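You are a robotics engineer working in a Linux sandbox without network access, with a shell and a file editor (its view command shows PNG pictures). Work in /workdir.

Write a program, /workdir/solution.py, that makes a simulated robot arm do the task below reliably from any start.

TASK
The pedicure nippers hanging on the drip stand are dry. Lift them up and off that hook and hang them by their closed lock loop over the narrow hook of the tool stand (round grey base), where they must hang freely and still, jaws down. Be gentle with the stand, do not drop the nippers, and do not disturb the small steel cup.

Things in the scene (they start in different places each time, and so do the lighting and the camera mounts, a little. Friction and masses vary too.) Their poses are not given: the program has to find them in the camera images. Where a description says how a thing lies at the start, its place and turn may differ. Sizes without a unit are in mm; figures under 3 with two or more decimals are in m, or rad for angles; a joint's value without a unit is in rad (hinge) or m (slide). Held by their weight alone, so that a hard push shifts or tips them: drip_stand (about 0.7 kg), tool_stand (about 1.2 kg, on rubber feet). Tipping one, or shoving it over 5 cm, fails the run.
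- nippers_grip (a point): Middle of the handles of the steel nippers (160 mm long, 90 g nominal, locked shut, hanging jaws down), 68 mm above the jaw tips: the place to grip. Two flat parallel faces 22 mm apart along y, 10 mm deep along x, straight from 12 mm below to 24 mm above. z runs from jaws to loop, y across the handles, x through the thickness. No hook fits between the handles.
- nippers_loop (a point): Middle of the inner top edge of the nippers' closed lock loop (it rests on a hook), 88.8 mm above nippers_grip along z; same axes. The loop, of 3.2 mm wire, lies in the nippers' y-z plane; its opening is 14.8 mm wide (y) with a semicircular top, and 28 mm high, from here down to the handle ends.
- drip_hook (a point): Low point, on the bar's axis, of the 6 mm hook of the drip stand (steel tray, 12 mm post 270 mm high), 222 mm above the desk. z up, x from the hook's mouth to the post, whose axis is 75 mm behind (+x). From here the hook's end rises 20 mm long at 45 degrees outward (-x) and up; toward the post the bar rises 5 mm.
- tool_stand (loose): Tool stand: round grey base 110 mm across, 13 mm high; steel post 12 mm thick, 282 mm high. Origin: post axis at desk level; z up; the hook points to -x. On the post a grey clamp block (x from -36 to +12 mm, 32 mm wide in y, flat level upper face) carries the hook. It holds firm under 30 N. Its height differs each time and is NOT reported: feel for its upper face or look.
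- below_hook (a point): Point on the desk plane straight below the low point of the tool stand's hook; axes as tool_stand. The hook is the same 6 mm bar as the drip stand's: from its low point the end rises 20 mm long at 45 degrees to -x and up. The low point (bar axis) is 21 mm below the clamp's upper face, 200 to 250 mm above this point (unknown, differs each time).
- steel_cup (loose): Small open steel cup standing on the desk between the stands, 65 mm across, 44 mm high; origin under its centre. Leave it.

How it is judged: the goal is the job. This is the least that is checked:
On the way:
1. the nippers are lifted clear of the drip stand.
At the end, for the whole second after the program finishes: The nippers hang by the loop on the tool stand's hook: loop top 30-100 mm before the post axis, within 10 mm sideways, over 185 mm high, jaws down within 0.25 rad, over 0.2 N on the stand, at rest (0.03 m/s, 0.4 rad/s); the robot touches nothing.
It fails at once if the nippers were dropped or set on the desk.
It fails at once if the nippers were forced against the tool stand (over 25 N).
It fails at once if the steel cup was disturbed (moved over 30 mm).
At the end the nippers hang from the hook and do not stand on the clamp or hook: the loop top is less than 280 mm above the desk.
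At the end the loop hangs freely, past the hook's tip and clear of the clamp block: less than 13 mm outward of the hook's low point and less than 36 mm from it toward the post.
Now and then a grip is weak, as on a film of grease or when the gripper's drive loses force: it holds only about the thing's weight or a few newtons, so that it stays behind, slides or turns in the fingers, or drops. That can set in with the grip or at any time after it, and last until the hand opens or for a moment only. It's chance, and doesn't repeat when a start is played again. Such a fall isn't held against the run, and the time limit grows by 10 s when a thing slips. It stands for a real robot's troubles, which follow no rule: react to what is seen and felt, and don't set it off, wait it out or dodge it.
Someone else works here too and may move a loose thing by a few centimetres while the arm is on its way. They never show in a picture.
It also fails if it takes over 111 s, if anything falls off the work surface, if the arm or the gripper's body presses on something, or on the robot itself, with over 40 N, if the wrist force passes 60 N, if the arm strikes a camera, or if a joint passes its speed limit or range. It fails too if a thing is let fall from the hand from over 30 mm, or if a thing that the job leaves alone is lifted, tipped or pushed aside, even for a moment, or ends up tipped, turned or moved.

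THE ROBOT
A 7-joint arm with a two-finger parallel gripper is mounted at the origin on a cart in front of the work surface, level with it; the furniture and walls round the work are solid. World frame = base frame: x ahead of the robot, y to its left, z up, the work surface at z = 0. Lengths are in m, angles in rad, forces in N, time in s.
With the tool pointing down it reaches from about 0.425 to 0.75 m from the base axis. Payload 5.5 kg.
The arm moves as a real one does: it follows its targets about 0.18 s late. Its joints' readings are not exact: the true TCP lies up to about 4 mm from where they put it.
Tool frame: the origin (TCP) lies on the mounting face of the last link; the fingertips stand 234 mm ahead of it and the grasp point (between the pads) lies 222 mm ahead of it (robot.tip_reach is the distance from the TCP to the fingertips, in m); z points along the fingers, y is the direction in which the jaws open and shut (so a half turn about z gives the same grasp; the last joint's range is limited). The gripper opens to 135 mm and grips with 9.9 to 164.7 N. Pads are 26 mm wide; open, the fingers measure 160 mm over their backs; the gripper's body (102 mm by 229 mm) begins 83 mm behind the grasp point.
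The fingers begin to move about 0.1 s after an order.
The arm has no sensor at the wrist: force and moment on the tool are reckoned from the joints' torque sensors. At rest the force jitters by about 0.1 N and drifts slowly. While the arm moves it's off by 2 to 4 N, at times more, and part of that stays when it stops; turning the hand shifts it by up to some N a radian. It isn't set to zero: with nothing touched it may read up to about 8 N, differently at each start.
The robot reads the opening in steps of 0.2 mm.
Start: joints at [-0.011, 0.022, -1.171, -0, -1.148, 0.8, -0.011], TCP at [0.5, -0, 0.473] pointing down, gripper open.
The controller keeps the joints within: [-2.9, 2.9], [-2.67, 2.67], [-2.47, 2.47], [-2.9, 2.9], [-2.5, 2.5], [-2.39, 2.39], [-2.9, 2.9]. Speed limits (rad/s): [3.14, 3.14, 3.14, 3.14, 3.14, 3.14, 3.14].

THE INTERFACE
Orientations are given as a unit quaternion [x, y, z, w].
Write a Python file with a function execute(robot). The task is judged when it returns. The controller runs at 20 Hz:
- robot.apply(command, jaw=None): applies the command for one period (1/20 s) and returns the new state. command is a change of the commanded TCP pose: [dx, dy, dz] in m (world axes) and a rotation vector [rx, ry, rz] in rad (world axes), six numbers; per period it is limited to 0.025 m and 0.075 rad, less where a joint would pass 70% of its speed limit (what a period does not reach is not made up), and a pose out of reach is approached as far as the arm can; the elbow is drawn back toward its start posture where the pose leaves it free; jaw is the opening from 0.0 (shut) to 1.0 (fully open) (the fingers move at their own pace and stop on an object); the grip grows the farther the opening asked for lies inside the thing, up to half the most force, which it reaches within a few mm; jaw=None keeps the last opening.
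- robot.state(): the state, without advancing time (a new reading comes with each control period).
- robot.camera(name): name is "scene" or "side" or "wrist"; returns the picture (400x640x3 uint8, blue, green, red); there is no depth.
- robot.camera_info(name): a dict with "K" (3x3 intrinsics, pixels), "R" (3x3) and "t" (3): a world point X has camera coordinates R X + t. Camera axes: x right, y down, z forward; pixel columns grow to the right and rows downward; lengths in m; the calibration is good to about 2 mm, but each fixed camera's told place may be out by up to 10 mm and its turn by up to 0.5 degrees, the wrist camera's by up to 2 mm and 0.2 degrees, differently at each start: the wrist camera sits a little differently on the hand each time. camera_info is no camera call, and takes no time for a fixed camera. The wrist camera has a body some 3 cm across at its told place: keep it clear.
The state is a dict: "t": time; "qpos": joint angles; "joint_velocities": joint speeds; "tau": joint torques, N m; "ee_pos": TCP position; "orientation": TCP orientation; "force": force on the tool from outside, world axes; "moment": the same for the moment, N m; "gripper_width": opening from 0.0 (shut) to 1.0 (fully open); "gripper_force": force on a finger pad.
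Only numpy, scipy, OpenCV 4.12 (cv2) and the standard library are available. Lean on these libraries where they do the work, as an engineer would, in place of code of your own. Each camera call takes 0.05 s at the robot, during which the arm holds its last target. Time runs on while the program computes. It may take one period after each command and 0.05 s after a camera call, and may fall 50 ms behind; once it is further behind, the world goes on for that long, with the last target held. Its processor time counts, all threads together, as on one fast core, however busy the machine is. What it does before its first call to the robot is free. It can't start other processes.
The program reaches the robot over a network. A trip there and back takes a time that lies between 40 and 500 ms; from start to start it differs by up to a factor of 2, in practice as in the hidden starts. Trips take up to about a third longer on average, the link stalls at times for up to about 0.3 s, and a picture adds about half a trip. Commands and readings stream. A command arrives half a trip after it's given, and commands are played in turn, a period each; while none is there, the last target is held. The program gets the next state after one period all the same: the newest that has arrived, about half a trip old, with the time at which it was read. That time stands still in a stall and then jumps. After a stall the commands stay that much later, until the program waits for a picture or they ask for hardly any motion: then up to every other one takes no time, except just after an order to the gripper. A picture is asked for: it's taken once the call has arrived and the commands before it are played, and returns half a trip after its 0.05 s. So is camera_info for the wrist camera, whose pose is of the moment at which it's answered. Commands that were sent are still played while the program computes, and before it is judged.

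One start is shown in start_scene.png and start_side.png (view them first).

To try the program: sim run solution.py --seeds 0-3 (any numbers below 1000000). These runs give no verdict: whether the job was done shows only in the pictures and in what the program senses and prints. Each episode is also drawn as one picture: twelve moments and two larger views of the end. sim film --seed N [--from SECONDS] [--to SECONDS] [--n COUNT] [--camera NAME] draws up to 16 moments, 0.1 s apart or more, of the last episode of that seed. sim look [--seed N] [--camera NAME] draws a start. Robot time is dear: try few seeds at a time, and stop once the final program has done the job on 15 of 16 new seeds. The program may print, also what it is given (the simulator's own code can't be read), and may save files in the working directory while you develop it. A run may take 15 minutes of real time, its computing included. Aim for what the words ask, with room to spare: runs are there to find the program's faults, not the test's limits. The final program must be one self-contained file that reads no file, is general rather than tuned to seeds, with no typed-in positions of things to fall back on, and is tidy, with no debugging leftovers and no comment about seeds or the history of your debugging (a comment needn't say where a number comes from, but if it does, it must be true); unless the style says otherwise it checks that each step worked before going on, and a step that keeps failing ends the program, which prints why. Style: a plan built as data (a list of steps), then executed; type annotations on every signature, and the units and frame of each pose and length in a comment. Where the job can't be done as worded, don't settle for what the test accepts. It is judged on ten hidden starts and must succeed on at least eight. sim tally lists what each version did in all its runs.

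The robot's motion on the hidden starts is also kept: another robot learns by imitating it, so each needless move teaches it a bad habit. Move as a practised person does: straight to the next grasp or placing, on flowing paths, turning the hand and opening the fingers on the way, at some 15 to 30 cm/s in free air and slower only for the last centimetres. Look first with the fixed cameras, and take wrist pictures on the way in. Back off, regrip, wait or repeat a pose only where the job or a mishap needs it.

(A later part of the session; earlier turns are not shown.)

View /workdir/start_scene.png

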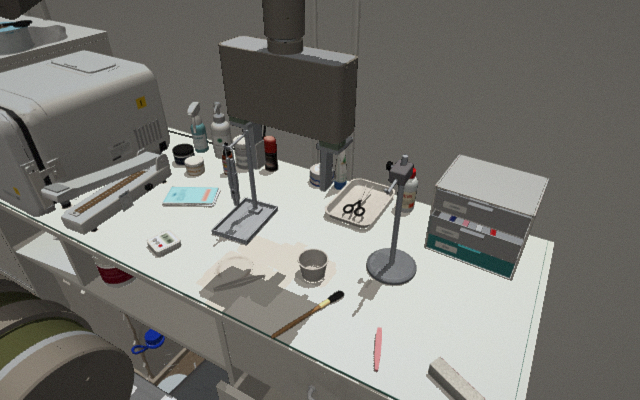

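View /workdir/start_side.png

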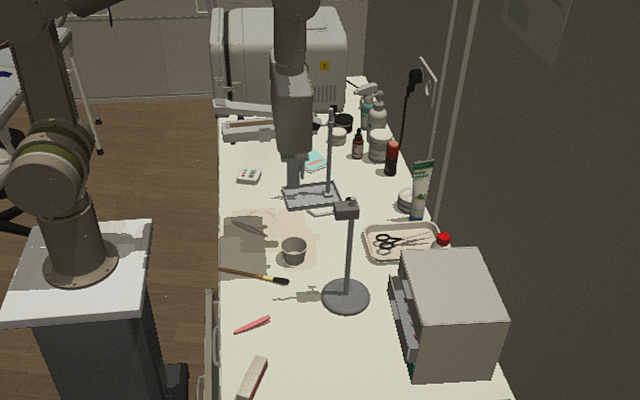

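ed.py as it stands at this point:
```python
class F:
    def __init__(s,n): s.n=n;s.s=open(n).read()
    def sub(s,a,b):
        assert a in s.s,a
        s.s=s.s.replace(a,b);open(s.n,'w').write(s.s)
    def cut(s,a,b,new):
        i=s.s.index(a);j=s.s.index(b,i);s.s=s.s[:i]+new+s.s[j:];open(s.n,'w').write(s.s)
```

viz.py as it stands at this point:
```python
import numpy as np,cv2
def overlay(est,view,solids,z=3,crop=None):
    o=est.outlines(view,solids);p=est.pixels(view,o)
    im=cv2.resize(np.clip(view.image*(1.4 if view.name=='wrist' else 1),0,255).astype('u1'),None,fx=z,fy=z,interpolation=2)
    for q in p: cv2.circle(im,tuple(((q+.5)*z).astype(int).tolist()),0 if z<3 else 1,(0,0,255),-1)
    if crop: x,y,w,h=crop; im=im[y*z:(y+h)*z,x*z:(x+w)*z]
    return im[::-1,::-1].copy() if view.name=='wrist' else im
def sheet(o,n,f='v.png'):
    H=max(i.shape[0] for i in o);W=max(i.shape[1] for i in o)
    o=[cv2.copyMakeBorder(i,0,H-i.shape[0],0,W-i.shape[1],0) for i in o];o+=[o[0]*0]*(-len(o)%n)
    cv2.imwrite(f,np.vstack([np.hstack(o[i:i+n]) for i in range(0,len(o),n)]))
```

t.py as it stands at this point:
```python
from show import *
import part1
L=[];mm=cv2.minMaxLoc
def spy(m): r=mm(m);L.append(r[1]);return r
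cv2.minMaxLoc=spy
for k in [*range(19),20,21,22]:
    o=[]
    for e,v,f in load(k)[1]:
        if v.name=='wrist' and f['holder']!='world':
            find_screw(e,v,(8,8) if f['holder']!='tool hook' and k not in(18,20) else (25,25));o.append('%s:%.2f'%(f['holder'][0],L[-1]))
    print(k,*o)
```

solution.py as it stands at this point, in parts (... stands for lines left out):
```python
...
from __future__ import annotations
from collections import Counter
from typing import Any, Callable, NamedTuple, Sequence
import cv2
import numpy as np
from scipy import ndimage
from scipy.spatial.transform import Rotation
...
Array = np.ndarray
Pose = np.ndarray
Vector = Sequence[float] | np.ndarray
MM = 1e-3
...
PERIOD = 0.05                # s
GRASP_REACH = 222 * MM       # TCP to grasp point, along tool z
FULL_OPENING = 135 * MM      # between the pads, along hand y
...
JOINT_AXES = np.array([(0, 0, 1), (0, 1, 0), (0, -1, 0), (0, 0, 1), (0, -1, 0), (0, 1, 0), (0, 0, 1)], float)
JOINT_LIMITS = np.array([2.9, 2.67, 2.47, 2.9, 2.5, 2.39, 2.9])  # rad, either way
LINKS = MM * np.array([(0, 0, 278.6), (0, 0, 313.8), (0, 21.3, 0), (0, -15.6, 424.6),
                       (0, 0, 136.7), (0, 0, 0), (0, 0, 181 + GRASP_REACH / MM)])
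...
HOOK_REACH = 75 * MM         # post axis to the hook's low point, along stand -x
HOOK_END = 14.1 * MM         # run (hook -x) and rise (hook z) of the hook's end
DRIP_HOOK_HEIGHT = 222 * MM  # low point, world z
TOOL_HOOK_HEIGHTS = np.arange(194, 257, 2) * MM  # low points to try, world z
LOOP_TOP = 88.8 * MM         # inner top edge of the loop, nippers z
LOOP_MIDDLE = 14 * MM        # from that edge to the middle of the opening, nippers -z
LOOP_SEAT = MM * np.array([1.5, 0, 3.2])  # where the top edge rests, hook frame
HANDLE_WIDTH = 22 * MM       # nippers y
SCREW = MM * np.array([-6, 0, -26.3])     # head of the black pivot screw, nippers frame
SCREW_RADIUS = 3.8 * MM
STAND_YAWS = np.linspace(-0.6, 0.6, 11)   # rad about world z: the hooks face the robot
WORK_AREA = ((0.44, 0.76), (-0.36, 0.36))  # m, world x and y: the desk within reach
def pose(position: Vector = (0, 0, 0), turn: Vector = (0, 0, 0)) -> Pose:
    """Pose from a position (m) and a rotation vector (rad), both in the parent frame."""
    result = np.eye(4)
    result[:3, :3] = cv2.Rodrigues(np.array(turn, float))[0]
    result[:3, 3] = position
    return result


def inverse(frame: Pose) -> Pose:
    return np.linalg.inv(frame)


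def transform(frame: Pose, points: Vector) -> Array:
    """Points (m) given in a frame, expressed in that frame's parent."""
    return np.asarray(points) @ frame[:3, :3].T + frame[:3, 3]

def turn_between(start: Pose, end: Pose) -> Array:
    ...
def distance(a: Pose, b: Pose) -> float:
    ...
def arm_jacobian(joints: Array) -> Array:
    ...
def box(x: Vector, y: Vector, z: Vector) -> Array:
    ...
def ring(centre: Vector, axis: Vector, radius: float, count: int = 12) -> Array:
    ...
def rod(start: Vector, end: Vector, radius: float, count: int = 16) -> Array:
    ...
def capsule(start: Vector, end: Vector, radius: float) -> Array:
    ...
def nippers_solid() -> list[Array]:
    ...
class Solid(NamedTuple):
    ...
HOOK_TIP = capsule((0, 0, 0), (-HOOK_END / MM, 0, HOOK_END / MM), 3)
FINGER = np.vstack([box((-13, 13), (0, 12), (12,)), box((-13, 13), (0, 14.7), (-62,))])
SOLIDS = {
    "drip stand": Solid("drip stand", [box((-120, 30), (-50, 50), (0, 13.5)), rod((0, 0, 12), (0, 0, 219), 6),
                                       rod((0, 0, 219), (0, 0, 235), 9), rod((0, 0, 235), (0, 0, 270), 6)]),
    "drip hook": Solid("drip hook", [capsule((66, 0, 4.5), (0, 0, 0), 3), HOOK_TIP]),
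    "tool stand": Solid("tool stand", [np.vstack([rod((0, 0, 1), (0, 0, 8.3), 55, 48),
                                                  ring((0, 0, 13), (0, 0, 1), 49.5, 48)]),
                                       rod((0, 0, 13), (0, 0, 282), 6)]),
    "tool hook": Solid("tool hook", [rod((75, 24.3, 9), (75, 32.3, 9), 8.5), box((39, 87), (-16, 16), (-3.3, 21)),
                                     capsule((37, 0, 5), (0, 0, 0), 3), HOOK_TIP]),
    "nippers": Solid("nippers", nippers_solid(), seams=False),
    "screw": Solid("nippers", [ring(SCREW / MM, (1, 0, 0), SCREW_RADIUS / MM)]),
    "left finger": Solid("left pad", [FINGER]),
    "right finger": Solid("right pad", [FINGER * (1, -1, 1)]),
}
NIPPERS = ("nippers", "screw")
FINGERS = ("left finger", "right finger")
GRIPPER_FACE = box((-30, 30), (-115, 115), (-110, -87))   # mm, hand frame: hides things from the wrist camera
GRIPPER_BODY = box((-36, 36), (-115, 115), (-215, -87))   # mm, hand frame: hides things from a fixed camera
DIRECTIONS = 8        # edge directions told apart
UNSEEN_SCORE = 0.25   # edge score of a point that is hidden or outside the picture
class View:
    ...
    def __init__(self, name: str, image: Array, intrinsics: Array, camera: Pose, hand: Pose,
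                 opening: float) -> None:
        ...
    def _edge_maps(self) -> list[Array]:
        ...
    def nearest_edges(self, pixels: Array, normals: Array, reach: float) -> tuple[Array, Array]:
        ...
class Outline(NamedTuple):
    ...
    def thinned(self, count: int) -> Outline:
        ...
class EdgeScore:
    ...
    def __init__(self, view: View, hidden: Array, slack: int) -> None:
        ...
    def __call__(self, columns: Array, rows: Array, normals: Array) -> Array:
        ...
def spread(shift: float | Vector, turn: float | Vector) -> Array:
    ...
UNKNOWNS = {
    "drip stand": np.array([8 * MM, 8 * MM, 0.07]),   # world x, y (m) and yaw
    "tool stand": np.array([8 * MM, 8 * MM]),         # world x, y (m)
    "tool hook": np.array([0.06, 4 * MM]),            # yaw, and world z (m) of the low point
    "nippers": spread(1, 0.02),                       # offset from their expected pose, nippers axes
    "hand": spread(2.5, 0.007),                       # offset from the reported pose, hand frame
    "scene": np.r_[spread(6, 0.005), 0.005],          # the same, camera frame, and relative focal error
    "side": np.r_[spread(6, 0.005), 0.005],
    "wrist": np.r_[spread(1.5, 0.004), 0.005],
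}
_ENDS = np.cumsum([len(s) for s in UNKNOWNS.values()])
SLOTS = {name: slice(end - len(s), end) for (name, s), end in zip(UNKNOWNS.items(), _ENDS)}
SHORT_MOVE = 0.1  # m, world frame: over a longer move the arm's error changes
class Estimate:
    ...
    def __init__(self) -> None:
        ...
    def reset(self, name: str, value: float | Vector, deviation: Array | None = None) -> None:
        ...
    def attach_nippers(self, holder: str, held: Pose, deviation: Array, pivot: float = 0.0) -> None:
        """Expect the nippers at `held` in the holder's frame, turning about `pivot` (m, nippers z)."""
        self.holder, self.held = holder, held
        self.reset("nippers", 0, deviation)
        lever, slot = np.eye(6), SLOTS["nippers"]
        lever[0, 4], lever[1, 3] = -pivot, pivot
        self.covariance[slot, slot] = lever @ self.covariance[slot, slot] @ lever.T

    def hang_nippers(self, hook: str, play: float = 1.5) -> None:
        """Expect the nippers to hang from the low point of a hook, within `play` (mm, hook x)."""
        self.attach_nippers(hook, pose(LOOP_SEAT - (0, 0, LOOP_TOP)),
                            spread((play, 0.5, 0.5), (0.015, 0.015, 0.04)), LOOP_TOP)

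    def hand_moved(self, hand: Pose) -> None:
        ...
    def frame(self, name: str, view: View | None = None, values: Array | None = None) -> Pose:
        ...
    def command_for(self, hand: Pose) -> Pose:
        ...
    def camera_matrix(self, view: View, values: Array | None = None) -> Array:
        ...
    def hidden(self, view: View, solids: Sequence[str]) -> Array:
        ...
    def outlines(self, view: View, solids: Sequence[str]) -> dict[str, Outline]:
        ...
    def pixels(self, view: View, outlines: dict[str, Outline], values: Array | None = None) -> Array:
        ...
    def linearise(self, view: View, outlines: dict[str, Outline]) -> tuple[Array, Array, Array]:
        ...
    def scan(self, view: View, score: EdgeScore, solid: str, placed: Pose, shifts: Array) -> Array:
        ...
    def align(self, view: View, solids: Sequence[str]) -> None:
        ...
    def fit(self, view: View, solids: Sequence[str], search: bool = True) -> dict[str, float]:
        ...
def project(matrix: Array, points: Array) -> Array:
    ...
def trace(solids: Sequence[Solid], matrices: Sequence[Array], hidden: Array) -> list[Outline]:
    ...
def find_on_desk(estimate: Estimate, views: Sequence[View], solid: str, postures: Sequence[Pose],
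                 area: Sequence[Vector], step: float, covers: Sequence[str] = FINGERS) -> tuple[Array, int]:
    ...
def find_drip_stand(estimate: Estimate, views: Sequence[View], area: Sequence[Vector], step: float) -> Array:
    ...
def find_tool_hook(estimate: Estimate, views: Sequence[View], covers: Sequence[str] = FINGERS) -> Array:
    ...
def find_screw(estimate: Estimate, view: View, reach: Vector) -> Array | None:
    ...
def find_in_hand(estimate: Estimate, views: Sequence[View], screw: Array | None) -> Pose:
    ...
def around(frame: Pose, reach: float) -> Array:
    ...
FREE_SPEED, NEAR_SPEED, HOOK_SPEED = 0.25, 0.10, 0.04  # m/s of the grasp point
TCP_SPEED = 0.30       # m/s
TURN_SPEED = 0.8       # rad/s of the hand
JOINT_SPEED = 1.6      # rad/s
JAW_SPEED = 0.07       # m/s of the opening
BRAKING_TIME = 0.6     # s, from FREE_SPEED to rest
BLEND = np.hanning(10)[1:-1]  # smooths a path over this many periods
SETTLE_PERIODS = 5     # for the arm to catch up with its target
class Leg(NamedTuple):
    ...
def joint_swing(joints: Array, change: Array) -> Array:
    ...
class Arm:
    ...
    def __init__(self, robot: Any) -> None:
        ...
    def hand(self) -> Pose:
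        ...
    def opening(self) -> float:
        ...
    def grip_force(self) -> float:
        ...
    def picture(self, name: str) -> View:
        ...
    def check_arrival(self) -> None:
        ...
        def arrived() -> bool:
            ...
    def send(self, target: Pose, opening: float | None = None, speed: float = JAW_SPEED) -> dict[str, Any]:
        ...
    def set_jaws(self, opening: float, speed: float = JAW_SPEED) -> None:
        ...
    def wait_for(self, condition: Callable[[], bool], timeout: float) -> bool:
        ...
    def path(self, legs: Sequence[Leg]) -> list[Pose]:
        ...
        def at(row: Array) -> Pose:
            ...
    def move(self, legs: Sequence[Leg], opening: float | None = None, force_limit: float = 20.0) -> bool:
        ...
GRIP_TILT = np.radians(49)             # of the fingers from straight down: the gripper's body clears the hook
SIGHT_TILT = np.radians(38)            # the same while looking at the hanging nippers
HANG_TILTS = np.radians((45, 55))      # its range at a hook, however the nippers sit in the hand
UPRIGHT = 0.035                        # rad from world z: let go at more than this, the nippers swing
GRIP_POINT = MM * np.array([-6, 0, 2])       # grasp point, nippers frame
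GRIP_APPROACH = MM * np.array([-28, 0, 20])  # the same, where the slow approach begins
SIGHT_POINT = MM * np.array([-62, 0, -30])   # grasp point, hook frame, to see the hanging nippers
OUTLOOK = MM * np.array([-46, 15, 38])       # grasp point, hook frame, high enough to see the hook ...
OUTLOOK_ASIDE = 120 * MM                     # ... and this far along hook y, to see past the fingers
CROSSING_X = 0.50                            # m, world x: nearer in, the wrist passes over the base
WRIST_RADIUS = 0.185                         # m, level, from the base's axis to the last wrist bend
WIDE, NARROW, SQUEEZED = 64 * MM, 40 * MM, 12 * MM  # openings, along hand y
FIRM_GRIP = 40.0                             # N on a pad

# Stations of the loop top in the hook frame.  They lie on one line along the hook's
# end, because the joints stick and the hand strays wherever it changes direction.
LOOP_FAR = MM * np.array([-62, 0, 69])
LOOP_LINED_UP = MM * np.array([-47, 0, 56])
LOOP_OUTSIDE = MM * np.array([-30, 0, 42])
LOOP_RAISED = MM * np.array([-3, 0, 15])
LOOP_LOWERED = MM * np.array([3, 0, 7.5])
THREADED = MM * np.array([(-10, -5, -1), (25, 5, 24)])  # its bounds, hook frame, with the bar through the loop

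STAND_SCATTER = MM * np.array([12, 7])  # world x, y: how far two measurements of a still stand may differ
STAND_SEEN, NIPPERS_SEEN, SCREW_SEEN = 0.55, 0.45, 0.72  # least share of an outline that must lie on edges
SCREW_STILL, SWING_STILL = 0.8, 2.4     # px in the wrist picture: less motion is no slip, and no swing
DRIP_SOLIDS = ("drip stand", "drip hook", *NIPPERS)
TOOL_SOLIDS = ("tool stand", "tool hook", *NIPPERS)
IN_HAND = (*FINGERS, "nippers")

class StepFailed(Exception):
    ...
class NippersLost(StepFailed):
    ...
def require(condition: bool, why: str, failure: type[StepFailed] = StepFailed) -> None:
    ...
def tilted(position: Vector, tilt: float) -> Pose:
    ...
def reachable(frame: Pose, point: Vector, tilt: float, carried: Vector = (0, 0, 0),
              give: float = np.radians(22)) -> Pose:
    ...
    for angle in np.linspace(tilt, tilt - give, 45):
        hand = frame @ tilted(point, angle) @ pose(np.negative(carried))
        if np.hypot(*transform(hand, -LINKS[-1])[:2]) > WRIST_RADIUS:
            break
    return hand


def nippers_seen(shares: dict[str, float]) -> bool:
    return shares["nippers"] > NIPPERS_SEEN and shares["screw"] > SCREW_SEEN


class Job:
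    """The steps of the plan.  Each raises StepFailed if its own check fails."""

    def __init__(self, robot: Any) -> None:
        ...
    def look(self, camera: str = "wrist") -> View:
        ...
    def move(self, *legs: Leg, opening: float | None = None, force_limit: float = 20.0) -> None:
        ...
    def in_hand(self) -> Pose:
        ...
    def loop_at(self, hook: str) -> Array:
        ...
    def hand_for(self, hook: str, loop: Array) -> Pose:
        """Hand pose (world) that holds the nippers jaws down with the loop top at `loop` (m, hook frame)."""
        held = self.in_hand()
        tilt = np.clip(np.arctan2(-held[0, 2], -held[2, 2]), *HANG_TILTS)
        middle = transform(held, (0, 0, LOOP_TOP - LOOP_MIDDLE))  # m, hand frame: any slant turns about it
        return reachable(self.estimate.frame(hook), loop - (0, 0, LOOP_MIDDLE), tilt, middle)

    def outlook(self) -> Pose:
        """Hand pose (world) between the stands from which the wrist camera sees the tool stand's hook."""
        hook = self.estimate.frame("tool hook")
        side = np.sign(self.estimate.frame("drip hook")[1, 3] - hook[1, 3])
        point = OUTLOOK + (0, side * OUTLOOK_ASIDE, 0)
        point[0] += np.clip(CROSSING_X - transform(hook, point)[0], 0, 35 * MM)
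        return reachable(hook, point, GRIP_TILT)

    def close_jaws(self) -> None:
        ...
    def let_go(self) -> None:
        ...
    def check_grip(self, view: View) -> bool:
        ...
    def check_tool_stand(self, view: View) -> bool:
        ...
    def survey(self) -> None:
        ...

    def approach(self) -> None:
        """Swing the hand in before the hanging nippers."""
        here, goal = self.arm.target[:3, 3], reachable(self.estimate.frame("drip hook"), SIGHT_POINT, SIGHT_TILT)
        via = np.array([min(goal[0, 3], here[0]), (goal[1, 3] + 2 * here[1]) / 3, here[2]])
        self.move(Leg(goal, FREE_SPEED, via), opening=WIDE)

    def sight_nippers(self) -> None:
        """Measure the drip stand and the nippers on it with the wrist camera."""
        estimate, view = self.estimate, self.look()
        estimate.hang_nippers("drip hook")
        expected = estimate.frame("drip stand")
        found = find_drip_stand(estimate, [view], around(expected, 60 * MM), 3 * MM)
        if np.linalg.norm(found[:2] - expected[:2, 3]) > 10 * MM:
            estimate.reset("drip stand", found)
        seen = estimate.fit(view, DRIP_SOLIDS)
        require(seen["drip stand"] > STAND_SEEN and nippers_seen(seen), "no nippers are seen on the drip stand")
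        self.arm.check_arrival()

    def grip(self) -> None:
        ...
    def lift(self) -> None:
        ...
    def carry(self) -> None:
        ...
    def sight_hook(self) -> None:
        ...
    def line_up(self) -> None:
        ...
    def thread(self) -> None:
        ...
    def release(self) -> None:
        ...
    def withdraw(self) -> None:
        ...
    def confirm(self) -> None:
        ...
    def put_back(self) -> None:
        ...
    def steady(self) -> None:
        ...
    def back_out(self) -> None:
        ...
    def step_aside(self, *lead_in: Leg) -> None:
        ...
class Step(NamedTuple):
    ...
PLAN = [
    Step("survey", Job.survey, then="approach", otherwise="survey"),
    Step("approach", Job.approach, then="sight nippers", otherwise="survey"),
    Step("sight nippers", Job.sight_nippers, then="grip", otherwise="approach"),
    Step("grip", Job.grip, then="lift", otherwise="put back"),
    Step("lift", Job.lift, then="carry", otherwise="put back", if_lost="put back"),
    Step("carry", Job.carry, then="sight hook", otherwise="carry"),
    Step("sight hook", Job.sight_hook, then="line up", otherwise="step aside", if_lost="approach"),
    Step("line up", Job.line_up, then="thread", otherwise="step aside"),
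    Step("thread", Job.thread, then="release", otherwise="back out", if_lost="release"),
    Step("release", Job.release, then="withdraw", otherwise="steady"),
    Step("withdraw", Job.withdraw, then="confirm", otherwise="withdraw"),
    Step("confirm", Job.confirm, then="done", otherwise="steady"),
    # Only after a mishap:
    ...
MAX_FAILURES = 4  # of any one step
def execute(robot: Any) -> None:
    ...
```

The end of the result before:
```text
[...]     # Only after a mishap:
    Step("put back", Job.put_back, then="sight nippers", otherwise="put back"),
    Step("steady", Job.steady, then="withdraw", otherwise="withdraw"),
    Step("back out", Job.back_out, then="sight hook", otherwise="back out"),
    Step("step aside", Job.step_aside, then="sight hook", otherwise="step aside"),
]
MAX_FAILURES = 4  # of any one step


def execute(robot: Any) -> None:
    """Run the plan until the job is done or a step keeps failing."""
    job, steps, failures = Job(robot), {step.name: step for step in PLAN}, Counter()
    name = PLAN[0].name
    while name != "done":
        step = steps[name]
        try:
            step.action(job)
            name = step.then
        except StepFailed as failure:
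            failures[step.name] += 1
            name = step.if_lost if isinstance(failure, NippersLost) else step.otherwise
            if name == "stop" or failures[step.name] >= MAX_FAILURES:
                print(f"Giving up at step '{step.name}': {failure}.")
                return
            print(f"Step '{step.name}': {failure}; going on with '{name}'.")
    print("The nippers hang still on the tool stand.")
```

```bash
cd /workdir; python3 - <<'E'
from ed import F
f=F('part3.py')
f.cut('        """Swing the hand in before',"\n    def sight_nippers",'''        """Swing the hand in before the hanging nippers, over any hook that stands near the fingers."""
        here, goal = self.arm.target[:3, 3], reachable(self.estimate.frame("drip hook"), SIGHT_POINT, SIGHT_TILT)
        via, lead_in = np.array([min(goal[0, 3], here[0]), (goal[1, 3] + 2 * here[1]) / 3, here[2]]), []
        tips = [transform(self.estimate.frame(hook), (-HOOK_END, 0, HOOK_END)) - here  # m, world axes
                for hook in ("drip hook", "tool hook")]
        rises = [z + FINGER_ROOM[2] for x, y, z in tips if x < FINGER_ROOM[0] and abs(y) < FINGER_ROOM[1]]
        if max(rises, default=0) > 0:
            lead_in = [Leg(pose((0, 0, max(rises))) @ self.arm.target, FREE_SPEED)]
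            via[1:] = goal[1, 3], here[2] + max(rises)
        self.move(*lead_in, Leg(goal, FREE_SPEED, via), opening=WIDE)
''')
f.sub("CROSSING_X = ","FINGER_ROOM = MM * np.array([25, 95, 40])    # world axes: room that the open hand leaves a hook's tip\nCROSSING_X = ")
f.sub("def nippers_seen(shares: dict[str, float]) -> bool:\n",'def nippers_seen(shares: dict[str, float]) -> bool:\n    """Whether a fit found both the nippers\' outline and their screw."""\n')
f.sub("[-62, 0, 69])","[-62, 0, 69])       # where the line begins");f.sub("[-47, 0, 56])","[-47, 0, 56])  # for the last look");f.sub("[-30, 0, 42])","[-30, 0, 42])   # just clear of the tip");f.sub("[-3, 0, 15])","[-3, 0, 15])     # off the bar, still on the hook");f.sub("[3, 0, 7.5])","[3, 0, 7.5])    # just above the bar, to let go")
f.sub("def outlook(self)","def outlook(self)")
f=F('part1.py');f.sub("def inverse(frame: Pose) -> Pose:\n",'def inverse(frame: Pose) -> Pose:\n    """Pose of a frame\'s parent in that frame."""\n')
E
cat part1.py part2.py part3.py > solution.py; python3 emu.py | tail -2; sim run solution.py --seeds 200-207 | tee fin1.log
```

```text
(0.6, -0.2, 0) (0.55, 0.04, 0.1, 0.2) 20.4 [1.75 0.38 0.3  0.72 1.2  1.27 2.47 0.8  1.5  0.8  1.26]
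(0.56, -0.23, 0) (0.52, 0, 0, 0.2) 20.4 [1.76 0.   0.3  0.67 1.4  1.27 2.35 0.84 1.53 0.8  1.41]
seed 200: ran (22.55 s, 0.84 s of it while the program computed)
  peaks (forces smoothed over 0.04 s; joint_speed as a share of its limit): {'wrist_N': 7.9, 'joint_speed': 0.51}
  printed:
    The nippers hang still on the tool stand.
seed 201: ran (21.73 s, 0.78 s of it while the program computed)
  peaks (forces smoothed over 0.04 s; joint_speed as a share of its limit): {'wrist_N': 2.41, 'joint_speed': 0.51}
  printed:
    The nippers hang still on the tool stand.
seed 202: ran (21.85 s, 0.89 s of it while the program computed)
  peaks (forces smoothed over 0.04 s; joint_speed as a share of its limit): {'wrist_N': 2.61, 'joint_speed': 0.51}
  printed:
    The nippers hang still on the tool stand.
seed 203: ran (35.08 s, 1.32 s of it while the program computed)
  peaks (forces smoothed over 0.04 s; joint_speed as a share of its limit): {'wrist_N': 3.26, 'joint_speed': 0.52}; upsets: ['tool_stand was moved 23 mm at 18.1 s']
  printed:
    Step 'lift': the grip is weak; going on with 'put back'.
    Step 'thread': the tool stand has been moved; going on with 'back out'.
    The nippers hang still on the tool stand.
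seed 204: ran (20.19 s, 0.79 s of it while the program computed)
  peaks (forces smoothed over 0.04 s; joint_speed as a share of its limit): {'wrist_N': 2.51, 'joint_speed': 0.5}
  printed:
    The nippers hang still on the tool stand.
seed 205: ran (27.16 s, 1.07 s of it while the program computed)
  peaks (forces smoothed over 0.04 s; joint_speed as a share of its limit): {'wrist_N': 5.18, 'joint_speed': 0.52}; upsets: ['tool_stand was moved 21 mm at 12.9 s']
  printed:
    Step 'line up': the tool stand has been moved; going on with 'step aside'.
    The nippers hang still on the tool stand.
seed 206: ran (32.27 s, 1.18 s of it while the program computed)
  peaks (forces smoothed over 0.04 s; joint_speed as a share of its limit): {'wrist_N': 2.79, 'joint_speed': 0.52}; upsets: ['tool_stand was moved 22 mm at 15.5 s']
  printed:
    Step 'thread': the tool stand has been moved; going on with 'back out'.
    The nippers hang still on the tool stand.
seed 207: ran (22.92 s, 0.82 s of it while the program computed)
  peaks (forces smoothed over 0.04 s; joint_speed as a share of its limit): {'wrist_N': 2.28, 'joint_speed': 0.52}; upsets: ['tool_stand was moved 16 mm at 12.2 s']
  printed:
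    The nippers hang still on the tool stand.
seed 200 drawn, picture: /workdir/pics/film_62_200.png
seed 201 drawn, picture: /workdir/pics/film_62_201.png
seed 202 drawn, picture: /workdir/pics/film_62_202.png
seed 203 drawn, picture: /workdir/pics/film_62_203.png
seed 204 drawn, picture: /workdir/pics/film_62_204.png
seed 205 drawn, picture: /workdir/pics/film_62_205.png
seed 206 drawn, picture: /workdir/pics/film_62_206.png
seed 207 drawn, picture: /workdir/pics/film_62_207.png
8 run
```

```bash
cd /workdir; sim run solution.py --seeds 208-215 | tee fin2.log | grep -v drawn; cat > t.py <<'E'
import re,cv2,numpy as np
from viz import sheet
o=[]
for p in re.findall(r'picture: (\S+)',open('fin1.log').read()+open('fin2.log').read()):
    im=cv2.imread(p);a=np.hstack([im[725:1075,240:400][::-1,::-1],im[725:1075,850:1010]]);a=cv2.resize(a,None,fx=1.5,fy=1.4,interpolation=2);cv2.putText(a,p[-7:-4],(5,30),0,1,(0,255,255),2);o.append(a)
sheet(o,4)
E
python3 t.py; sim tally
```

View /workdir/v.png

```text
seed 208: ran (20.25 s, 0.88 s of it while the program computed)
  peaks (forces smoothed over 0.04 s; joint_speed as a share of its limit): {'wrist_N': 2.41, 'joint_speed': 0.53}
  printed:
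    The nippers hang still on the tool stand.
seed 209: ran (20.99 s, 0.89 s of it while the program computed)
  peaks (forces smoothed over 0.04 s; joint_speed as a share of its limit): {'wrist_N': 2.16, 'joint_speed': 0.49}
  printed:
    The nippers hang still on the tool stand.
seed 210: ran (24.59 s, 1.24 s of it while the program computed)
  peaks (forces smoothed over 0.04 s; joint_speed as a share of its limit): {'wrist_N': 3.12, 'joint_speed': 0.51}; upsets: ['tool_stand was moved 23 mm at 12.1 s']
  printed:
    Step 'line up': the tool stand has been moved; going on with 'step aside'.
    The nippers hang still on the tool stand.
seed 211: ran (28.75 s, 1.25 s of it while the program computed)
  peaks (forces smoothed over 0.04 s; joint_speed as a share of its limit): {'wrist_N': 4.4, 'joint_speed': 0.5}; upsets: ['tool_stand was moved 22 mm at 14.0 s']
  printed:
    Step 'thread': the tool stand has been moved; going on with 'back out'.
    The nippers hang still on the tool stand.
seed 212: ran (21.87 s, 0.83 s of it while the program computed)
  peaks (forces smoothed over 0.04 s; joint_speed as a share of its limit): {'wrist_N': 2.76, 'joint_speed': 0.49}
  printed:
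    The nippers hang still on the tool stand.
seed 213: ran (21.69 s, 0.78 s of it while the program computed)
  peaks (forces smoothed over 0.04 s; joint_speed as a share of its limit): {'wrist_N': 3.0, 'joint_speed': 0.51}
  printed:
    The nippers hang still on the tool stand.
seed 214: ran (25.16 s, 1.13 s of it while the program computed)
  peaks (forces smoothed over 0.04 s; joint_speed as a share of its limit): {'wrist_N': 3.01, 'joint_speed': 0.51}; upsets: ['tool_stand was moved 24 mm at 11.5 s']
  printed:
    Step 'line up': the tool stand has been moved; going on with 'step aside'.
    The nippers hang still on the tool stand.
seed 215: ran (31.17 s, 1.27 s of it while the program computed)
  peaks (forces smoothed over 0.04 s; joint_speed as a share of its limit): {'wrist_N': 3.0, 'joint_speed': 0.5}; upsets: ['tool_stand was moved 25 mm at 11.0 s']
  printed:
    Step 'line up': the tool stand has been moved; going on with 'step aside'.
    Step 'line up': the tool stand has been moved; going on with 'step aside'.
    The nippers hang still on the tool stand.
8 run
versions 1-2: 16 runs
version 3, dev.py: 2 runs, on seeds 0-1; peak wrist force 5 N, highest fall 0 mm, largest shift of a thing to be left alone 0 mm
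version 4, dev.py: 8 runs, on seeds 2-9; peak wrist force 24 N, highest fall 0 mm, largest shift of a thing to be left alone 0 mm
version 5, dev.py: 8 runs, on seeds 8-15; peak wrist force 6 N, highest fall 2 mm, largest shift of a thing to be left alone 0 mm
version 6, dev.py: 2 runs, on seeds 16-17; peak wrist force 2 N, highest fall 131 mm, largest shift of a thing to be left alone 0 mm
version 7, dev.py: 1 runs, on seeds 12; peak wrist force 4 N, highest fall 0 mm, largest shift of a thing to be left alone 0 mm
version 8, dev.py: 3 runs, on seeds 16-18; peak wrist force 41 N, highest fall 132 mm, largest shift of a thing to be left alone 64 mm
version 9, dev.py: 1 runs, on seeds 20; peak wrist force 2 N, highest fall 81 mm, largest shift of a thing to be left alone 9 mm
version 10, dev.py: 1 runs, on seeds 21; peak wrist force 3 N, highest fall 120 mm, largest shift of a thing to be left alone 0 mm
version 11, dev.py: 1 runs, on seeds 22; peak wrist force 6 N, highest fall 0 mm, largest shift of a thing to be left alone 0 mm
version 12, dev.py: 8 runs, on seeds 100-107; peak wrist force 7 N, highest fall 2 mm, largest shift of a thing to be left alone 0 mm
version 13, dev.py: 3 runs, on seeds 102-104; peak wrist force 3 N, highest fall 2 mm, largest shift of a thing to be left alone 0 mm
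version 14, solution.py as it stands: 16 runs, on seeds 200-215; peak wrist force 8 N, highest fall 1 mm, largest shift of a thing to be left alone 0 mm
```

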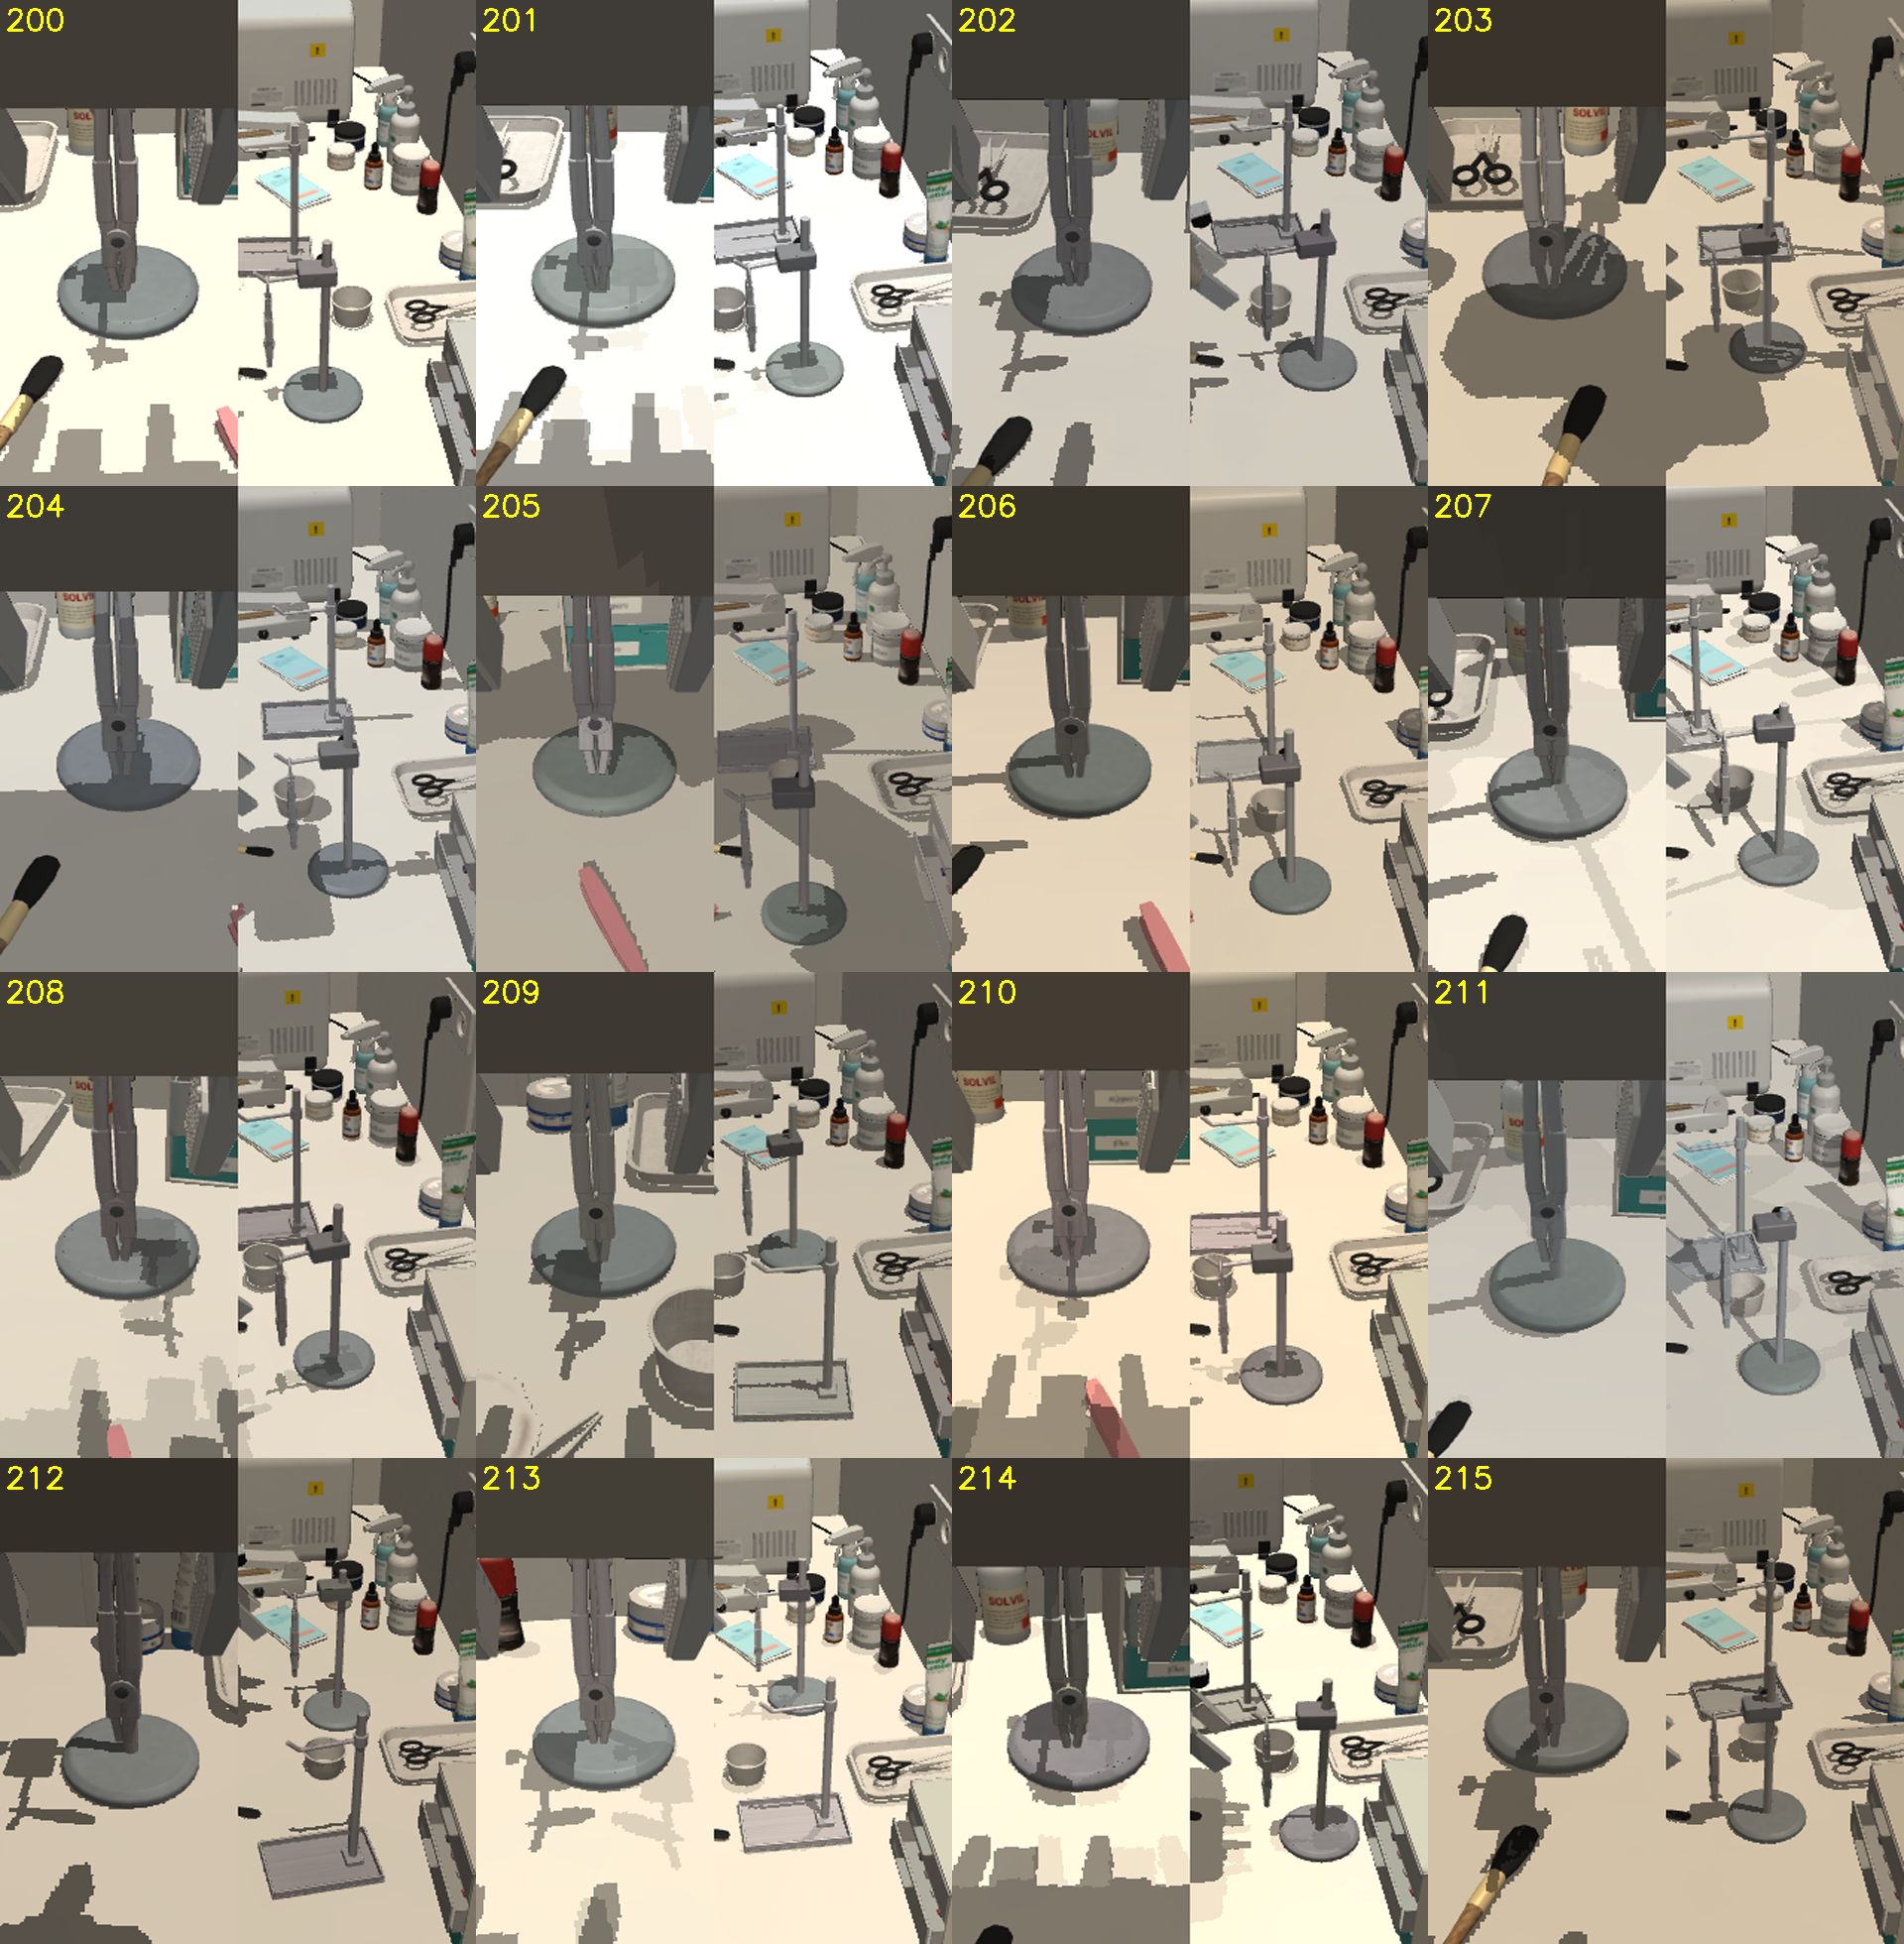

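```bash
cd /workdir; cp solution.py old/v14.py; sed -i 's/STAND_SCATTER = MM \* np.array(\[12, 7\])/STAND_SCATTER = MM * np.array([17, 7])/' solution.py part3.py; diff old/v14.py solution.py; (sim run solution.py --seeds 215; sim run solution.py --seeds 103) | tee fin3.log; python3 - <<'E'
import re,cv2,numpy as np
cv2.imwrite('v.png',np.vstack([cv2.imread(p)[675:] for p in re.findall(r'picture: (\S+)',open('fin3.log').read())]))
E
sim tally | tail -1; grep -niE "seed|debug|open\(|pickle" solution.py
```

View /workdir/v.png

```text
688c688
< STAND_SCATTER = MM * np.array([12, 7])  # world x, y: how far two measurements of a still stand may differ
---
> STAND_SCATTER = MM * np.array([17, 7])  # world x, y: how far two measurements of a still stand may differ
seed 215: ran (26.4 s, 1.04 s of it while the program computed)
  peaks (forces smoothed over 0.04 s; joint_speed as a share of its limit): {'wrist_N': 3.01, 'joint_speed': 0.49}; upsets: ['tool_stand was moved 25 mm at 11.0 s']
  printed:
    Step 'line up': the tool stand has been moved; going on with 'step aside'.
    The nippers hang still on the tool stand.
seed 215 drawn, picture: /workdir/pics/film_71_215.png
1 run
seed 103: ran (24.42 s, 0.78 s of it while the program computed)
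  peaks (forces smoothed over 0.04 s; joint_speed as a share of its limit): {'wrist_N': 2.46, 'joint_speed': 0.49}; upsets: ['tool_stand was moved 18 mm at 1.8 s']
  printed:
    Step 'release': the nippers had to be let go aslant, so they swing; going on with 'steady'.
    Giving up at step 'confirm': no nippers are seen on the tool stand.
seed 103 drawn, picture: /workdir/pics/film_72_103.png
1 run
version 15, solution.py as it stands: 2 runs, on seeds 103,215; peak wrist force 3 N, highest fall 0 mm, largest shift of a thing to be left alone 0 mm
```

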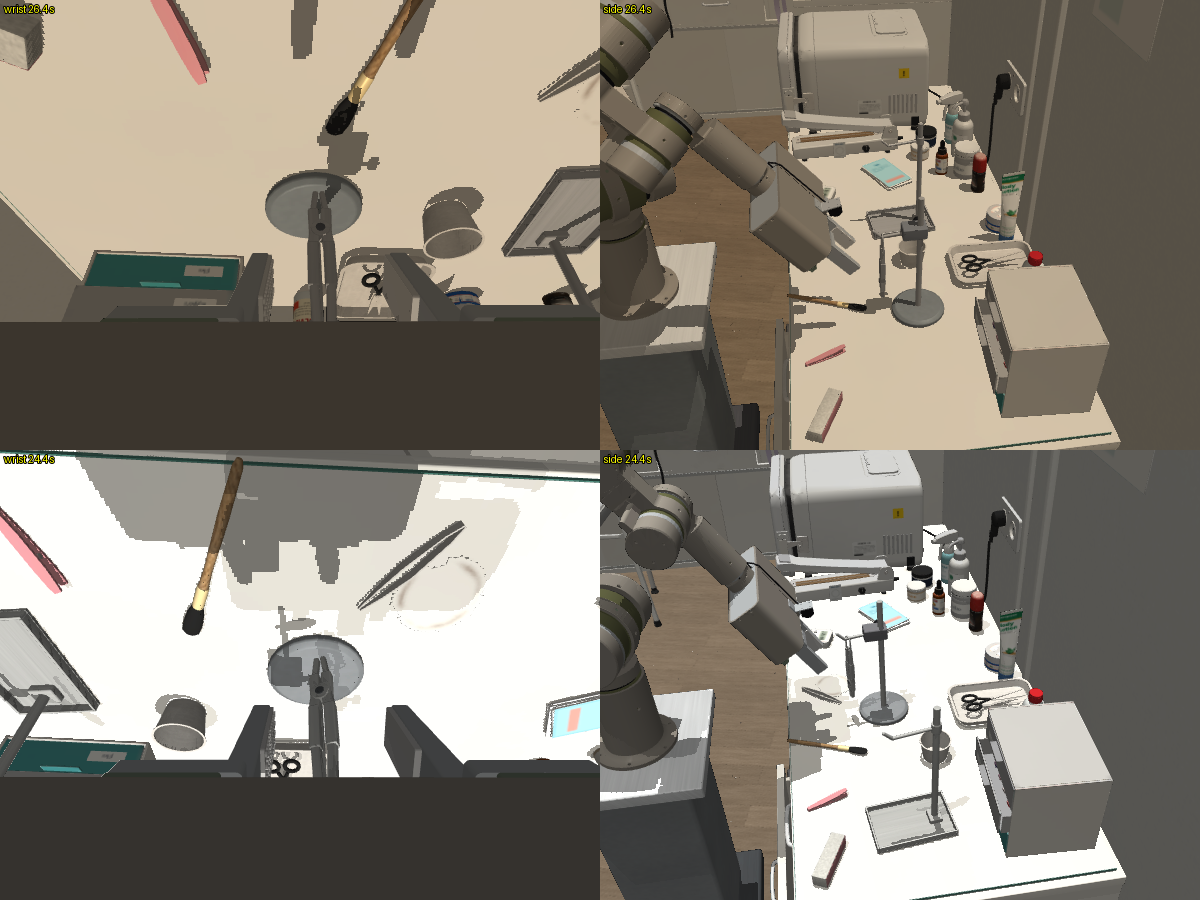

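```bash
cd /workdir; p=$(sim film --seed 103 --from 22.9 --to 24.4 --n 16 --camera wrist | awk '{print $2}'); python3 - $p <<'E'
import cv2,sys,numpy as np
from viz import sheet
im=cv2.imread(sys.argv[1]);print(im.shape);h,w=im.shape[0]//4,im.shape[1]//4
o=[cv2.resize(im[r*h+int(.55*h):r*h+int(.8*h)-0,c*w+int(.47*w):c*w+int(.6*w)] if 0 else im[r*h+int(.4*h):r*h+int(.73*h),c*w+int(.47*w):c*w+int(.6*w)],(200,380),interpolation=2) for r in range(4) for c in range(4)]
f=cv2.imread('pics/film_72_103.png');o+=[cv2.resize(f[810:940,825:895],(200,380),interpolation=2),cv2.resize(f[865:1005,285:360],(200,380),interpolation=2)]
sheet(o,9)
E
```

View /workdir/v.png

```text
(900, 1200, 3)
```

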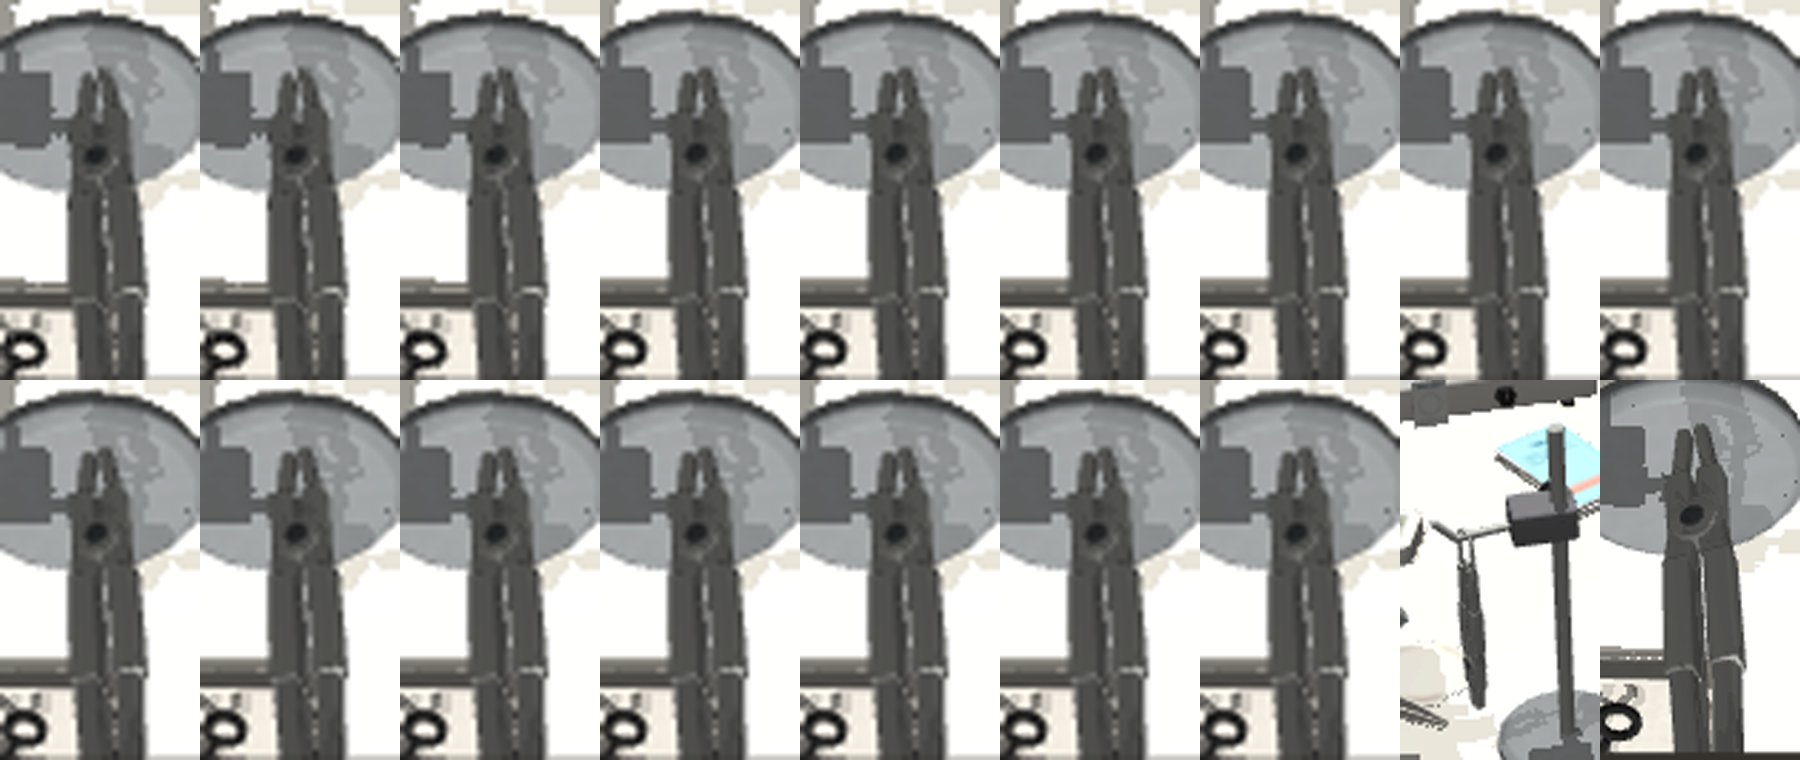

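```bash
cd /workdir; python3 - <<'E'
from ed import F
f=F('part1.py')
f.sub("play: float = 1.5)","play: float = 1.5, twist: float = 0.04)");f.sub("within `play` (mm, hook x).","within `play` (mm, hook x) and `twist` (rad).");f.sub("(0.015, 0.015, 0.04)","(0.015, 0.015, twist)")
F('part3.py').sub("play=6.0)","play=6.0, twist=0.3)")
E
cat part1.py part2.py part3.py > solution.py; diff old/v14.py solution.py | grep '^>'; (sim run solution.py --seeds 103; sim run solution.py --seeds 216-218) | tee fin4.log | grep -v drawn; sed -i "s/open('fin1.log').read()+open('fin2.log').read()/open('fin4.log').read()/; s/850:1010/820:980/" t.py; python3 t.py; sim tally | tail -1
```

View /workdir/v.png

```text
>     def hang_nippers(self, hook: str, play: float = 1.5, twist: float = 0.04) -> None:
>         """Expect the nippers to hang from the low point of a hook, within `play` (mm, hook x) and `twist` (rad)."""
>                             spread((play, 0.5, 0.5), (0.015, 0.015, twist)), LOOP_TOP)
> STAND_SCATTER = MM * np.array([17, 7])  # world x, y: how far two measurements of a still stand may differ
>             self.estimate.hang_nippers("tool hook", play=6.0, twist=0.3)
seed 103: ran (24.52 s, 0.94 s of it while the program computed)
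  peaks (forces smoothed over 0.04 s; joint_speed as a share of its limit): {'wrist_N': 2.53, 'joint_speed': 0.49}; upsets: ['tool_stand was moved 18 mm at 1.9 s']
  printed:
    Step 'release': the nippers had to be let go aslant, so they swing; going on with 'steady'.
    The nippers hang still on the tool stand.
1 run
seed 216: ran (23.69 s, 1.12 s of it while the program computed)
  peaks (forces smoothed over 0.04 s; joint_speed as a share of its limit): {'wrist_N': 3.04, 'joint_speed': 0.47}; upsets: ['tool_stand was moved 17 mm at 10.8 s']
  printed:
    Step 'line up': the tool stand has been moved; going on with 'step aside'.
    The nippers hang still on the tool stand.
seed 217: ran (19.93 s, 0.93 s of it while the program computed)
  peaks (forces smoothed over 0.04 s; joint_speed as a share of its limit): {'wrist_N': 2.51, 'joint_speed': 0.5}
  printed:
    The nippers hang still on the tool stand.
seed 218: ran (25.77 s, 1.15 s of it while the program computed)
  peaks (forces smoothed over 0.04 s; joint_speed as a share of its limit): {'wrist_N': 2.71, 'joint_speed': 0.5}; upsets: ['tool_stand was moved 30 mm at 12.2 s']
  printed:
    Step 'line up': the tool stand has been moved; going on with 'step aside'.
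    The nippers hang still on the tool stand.
3 run
version 16, solution.py as it stands: 4 runs, on seeds 103,216-218; peak wrist force 3 N, highest fall 0 mm, largest shift of a thing to be left alone 0 mm
```

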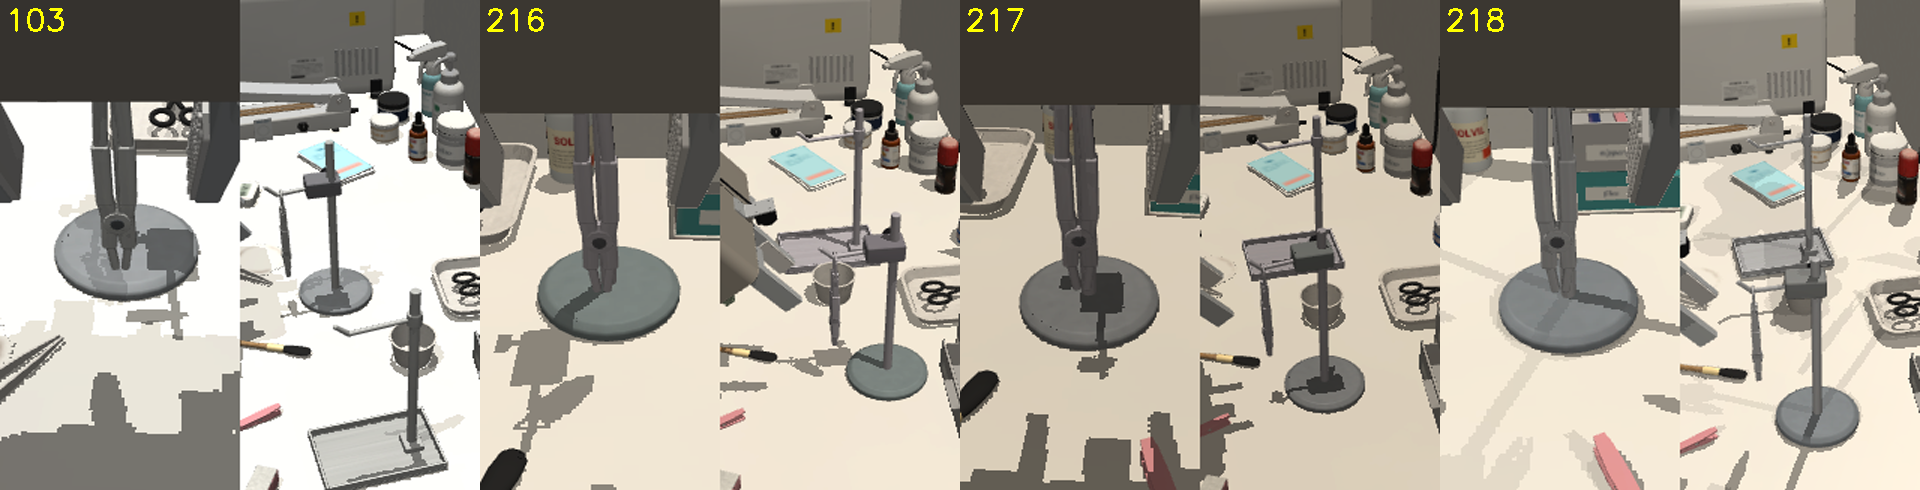

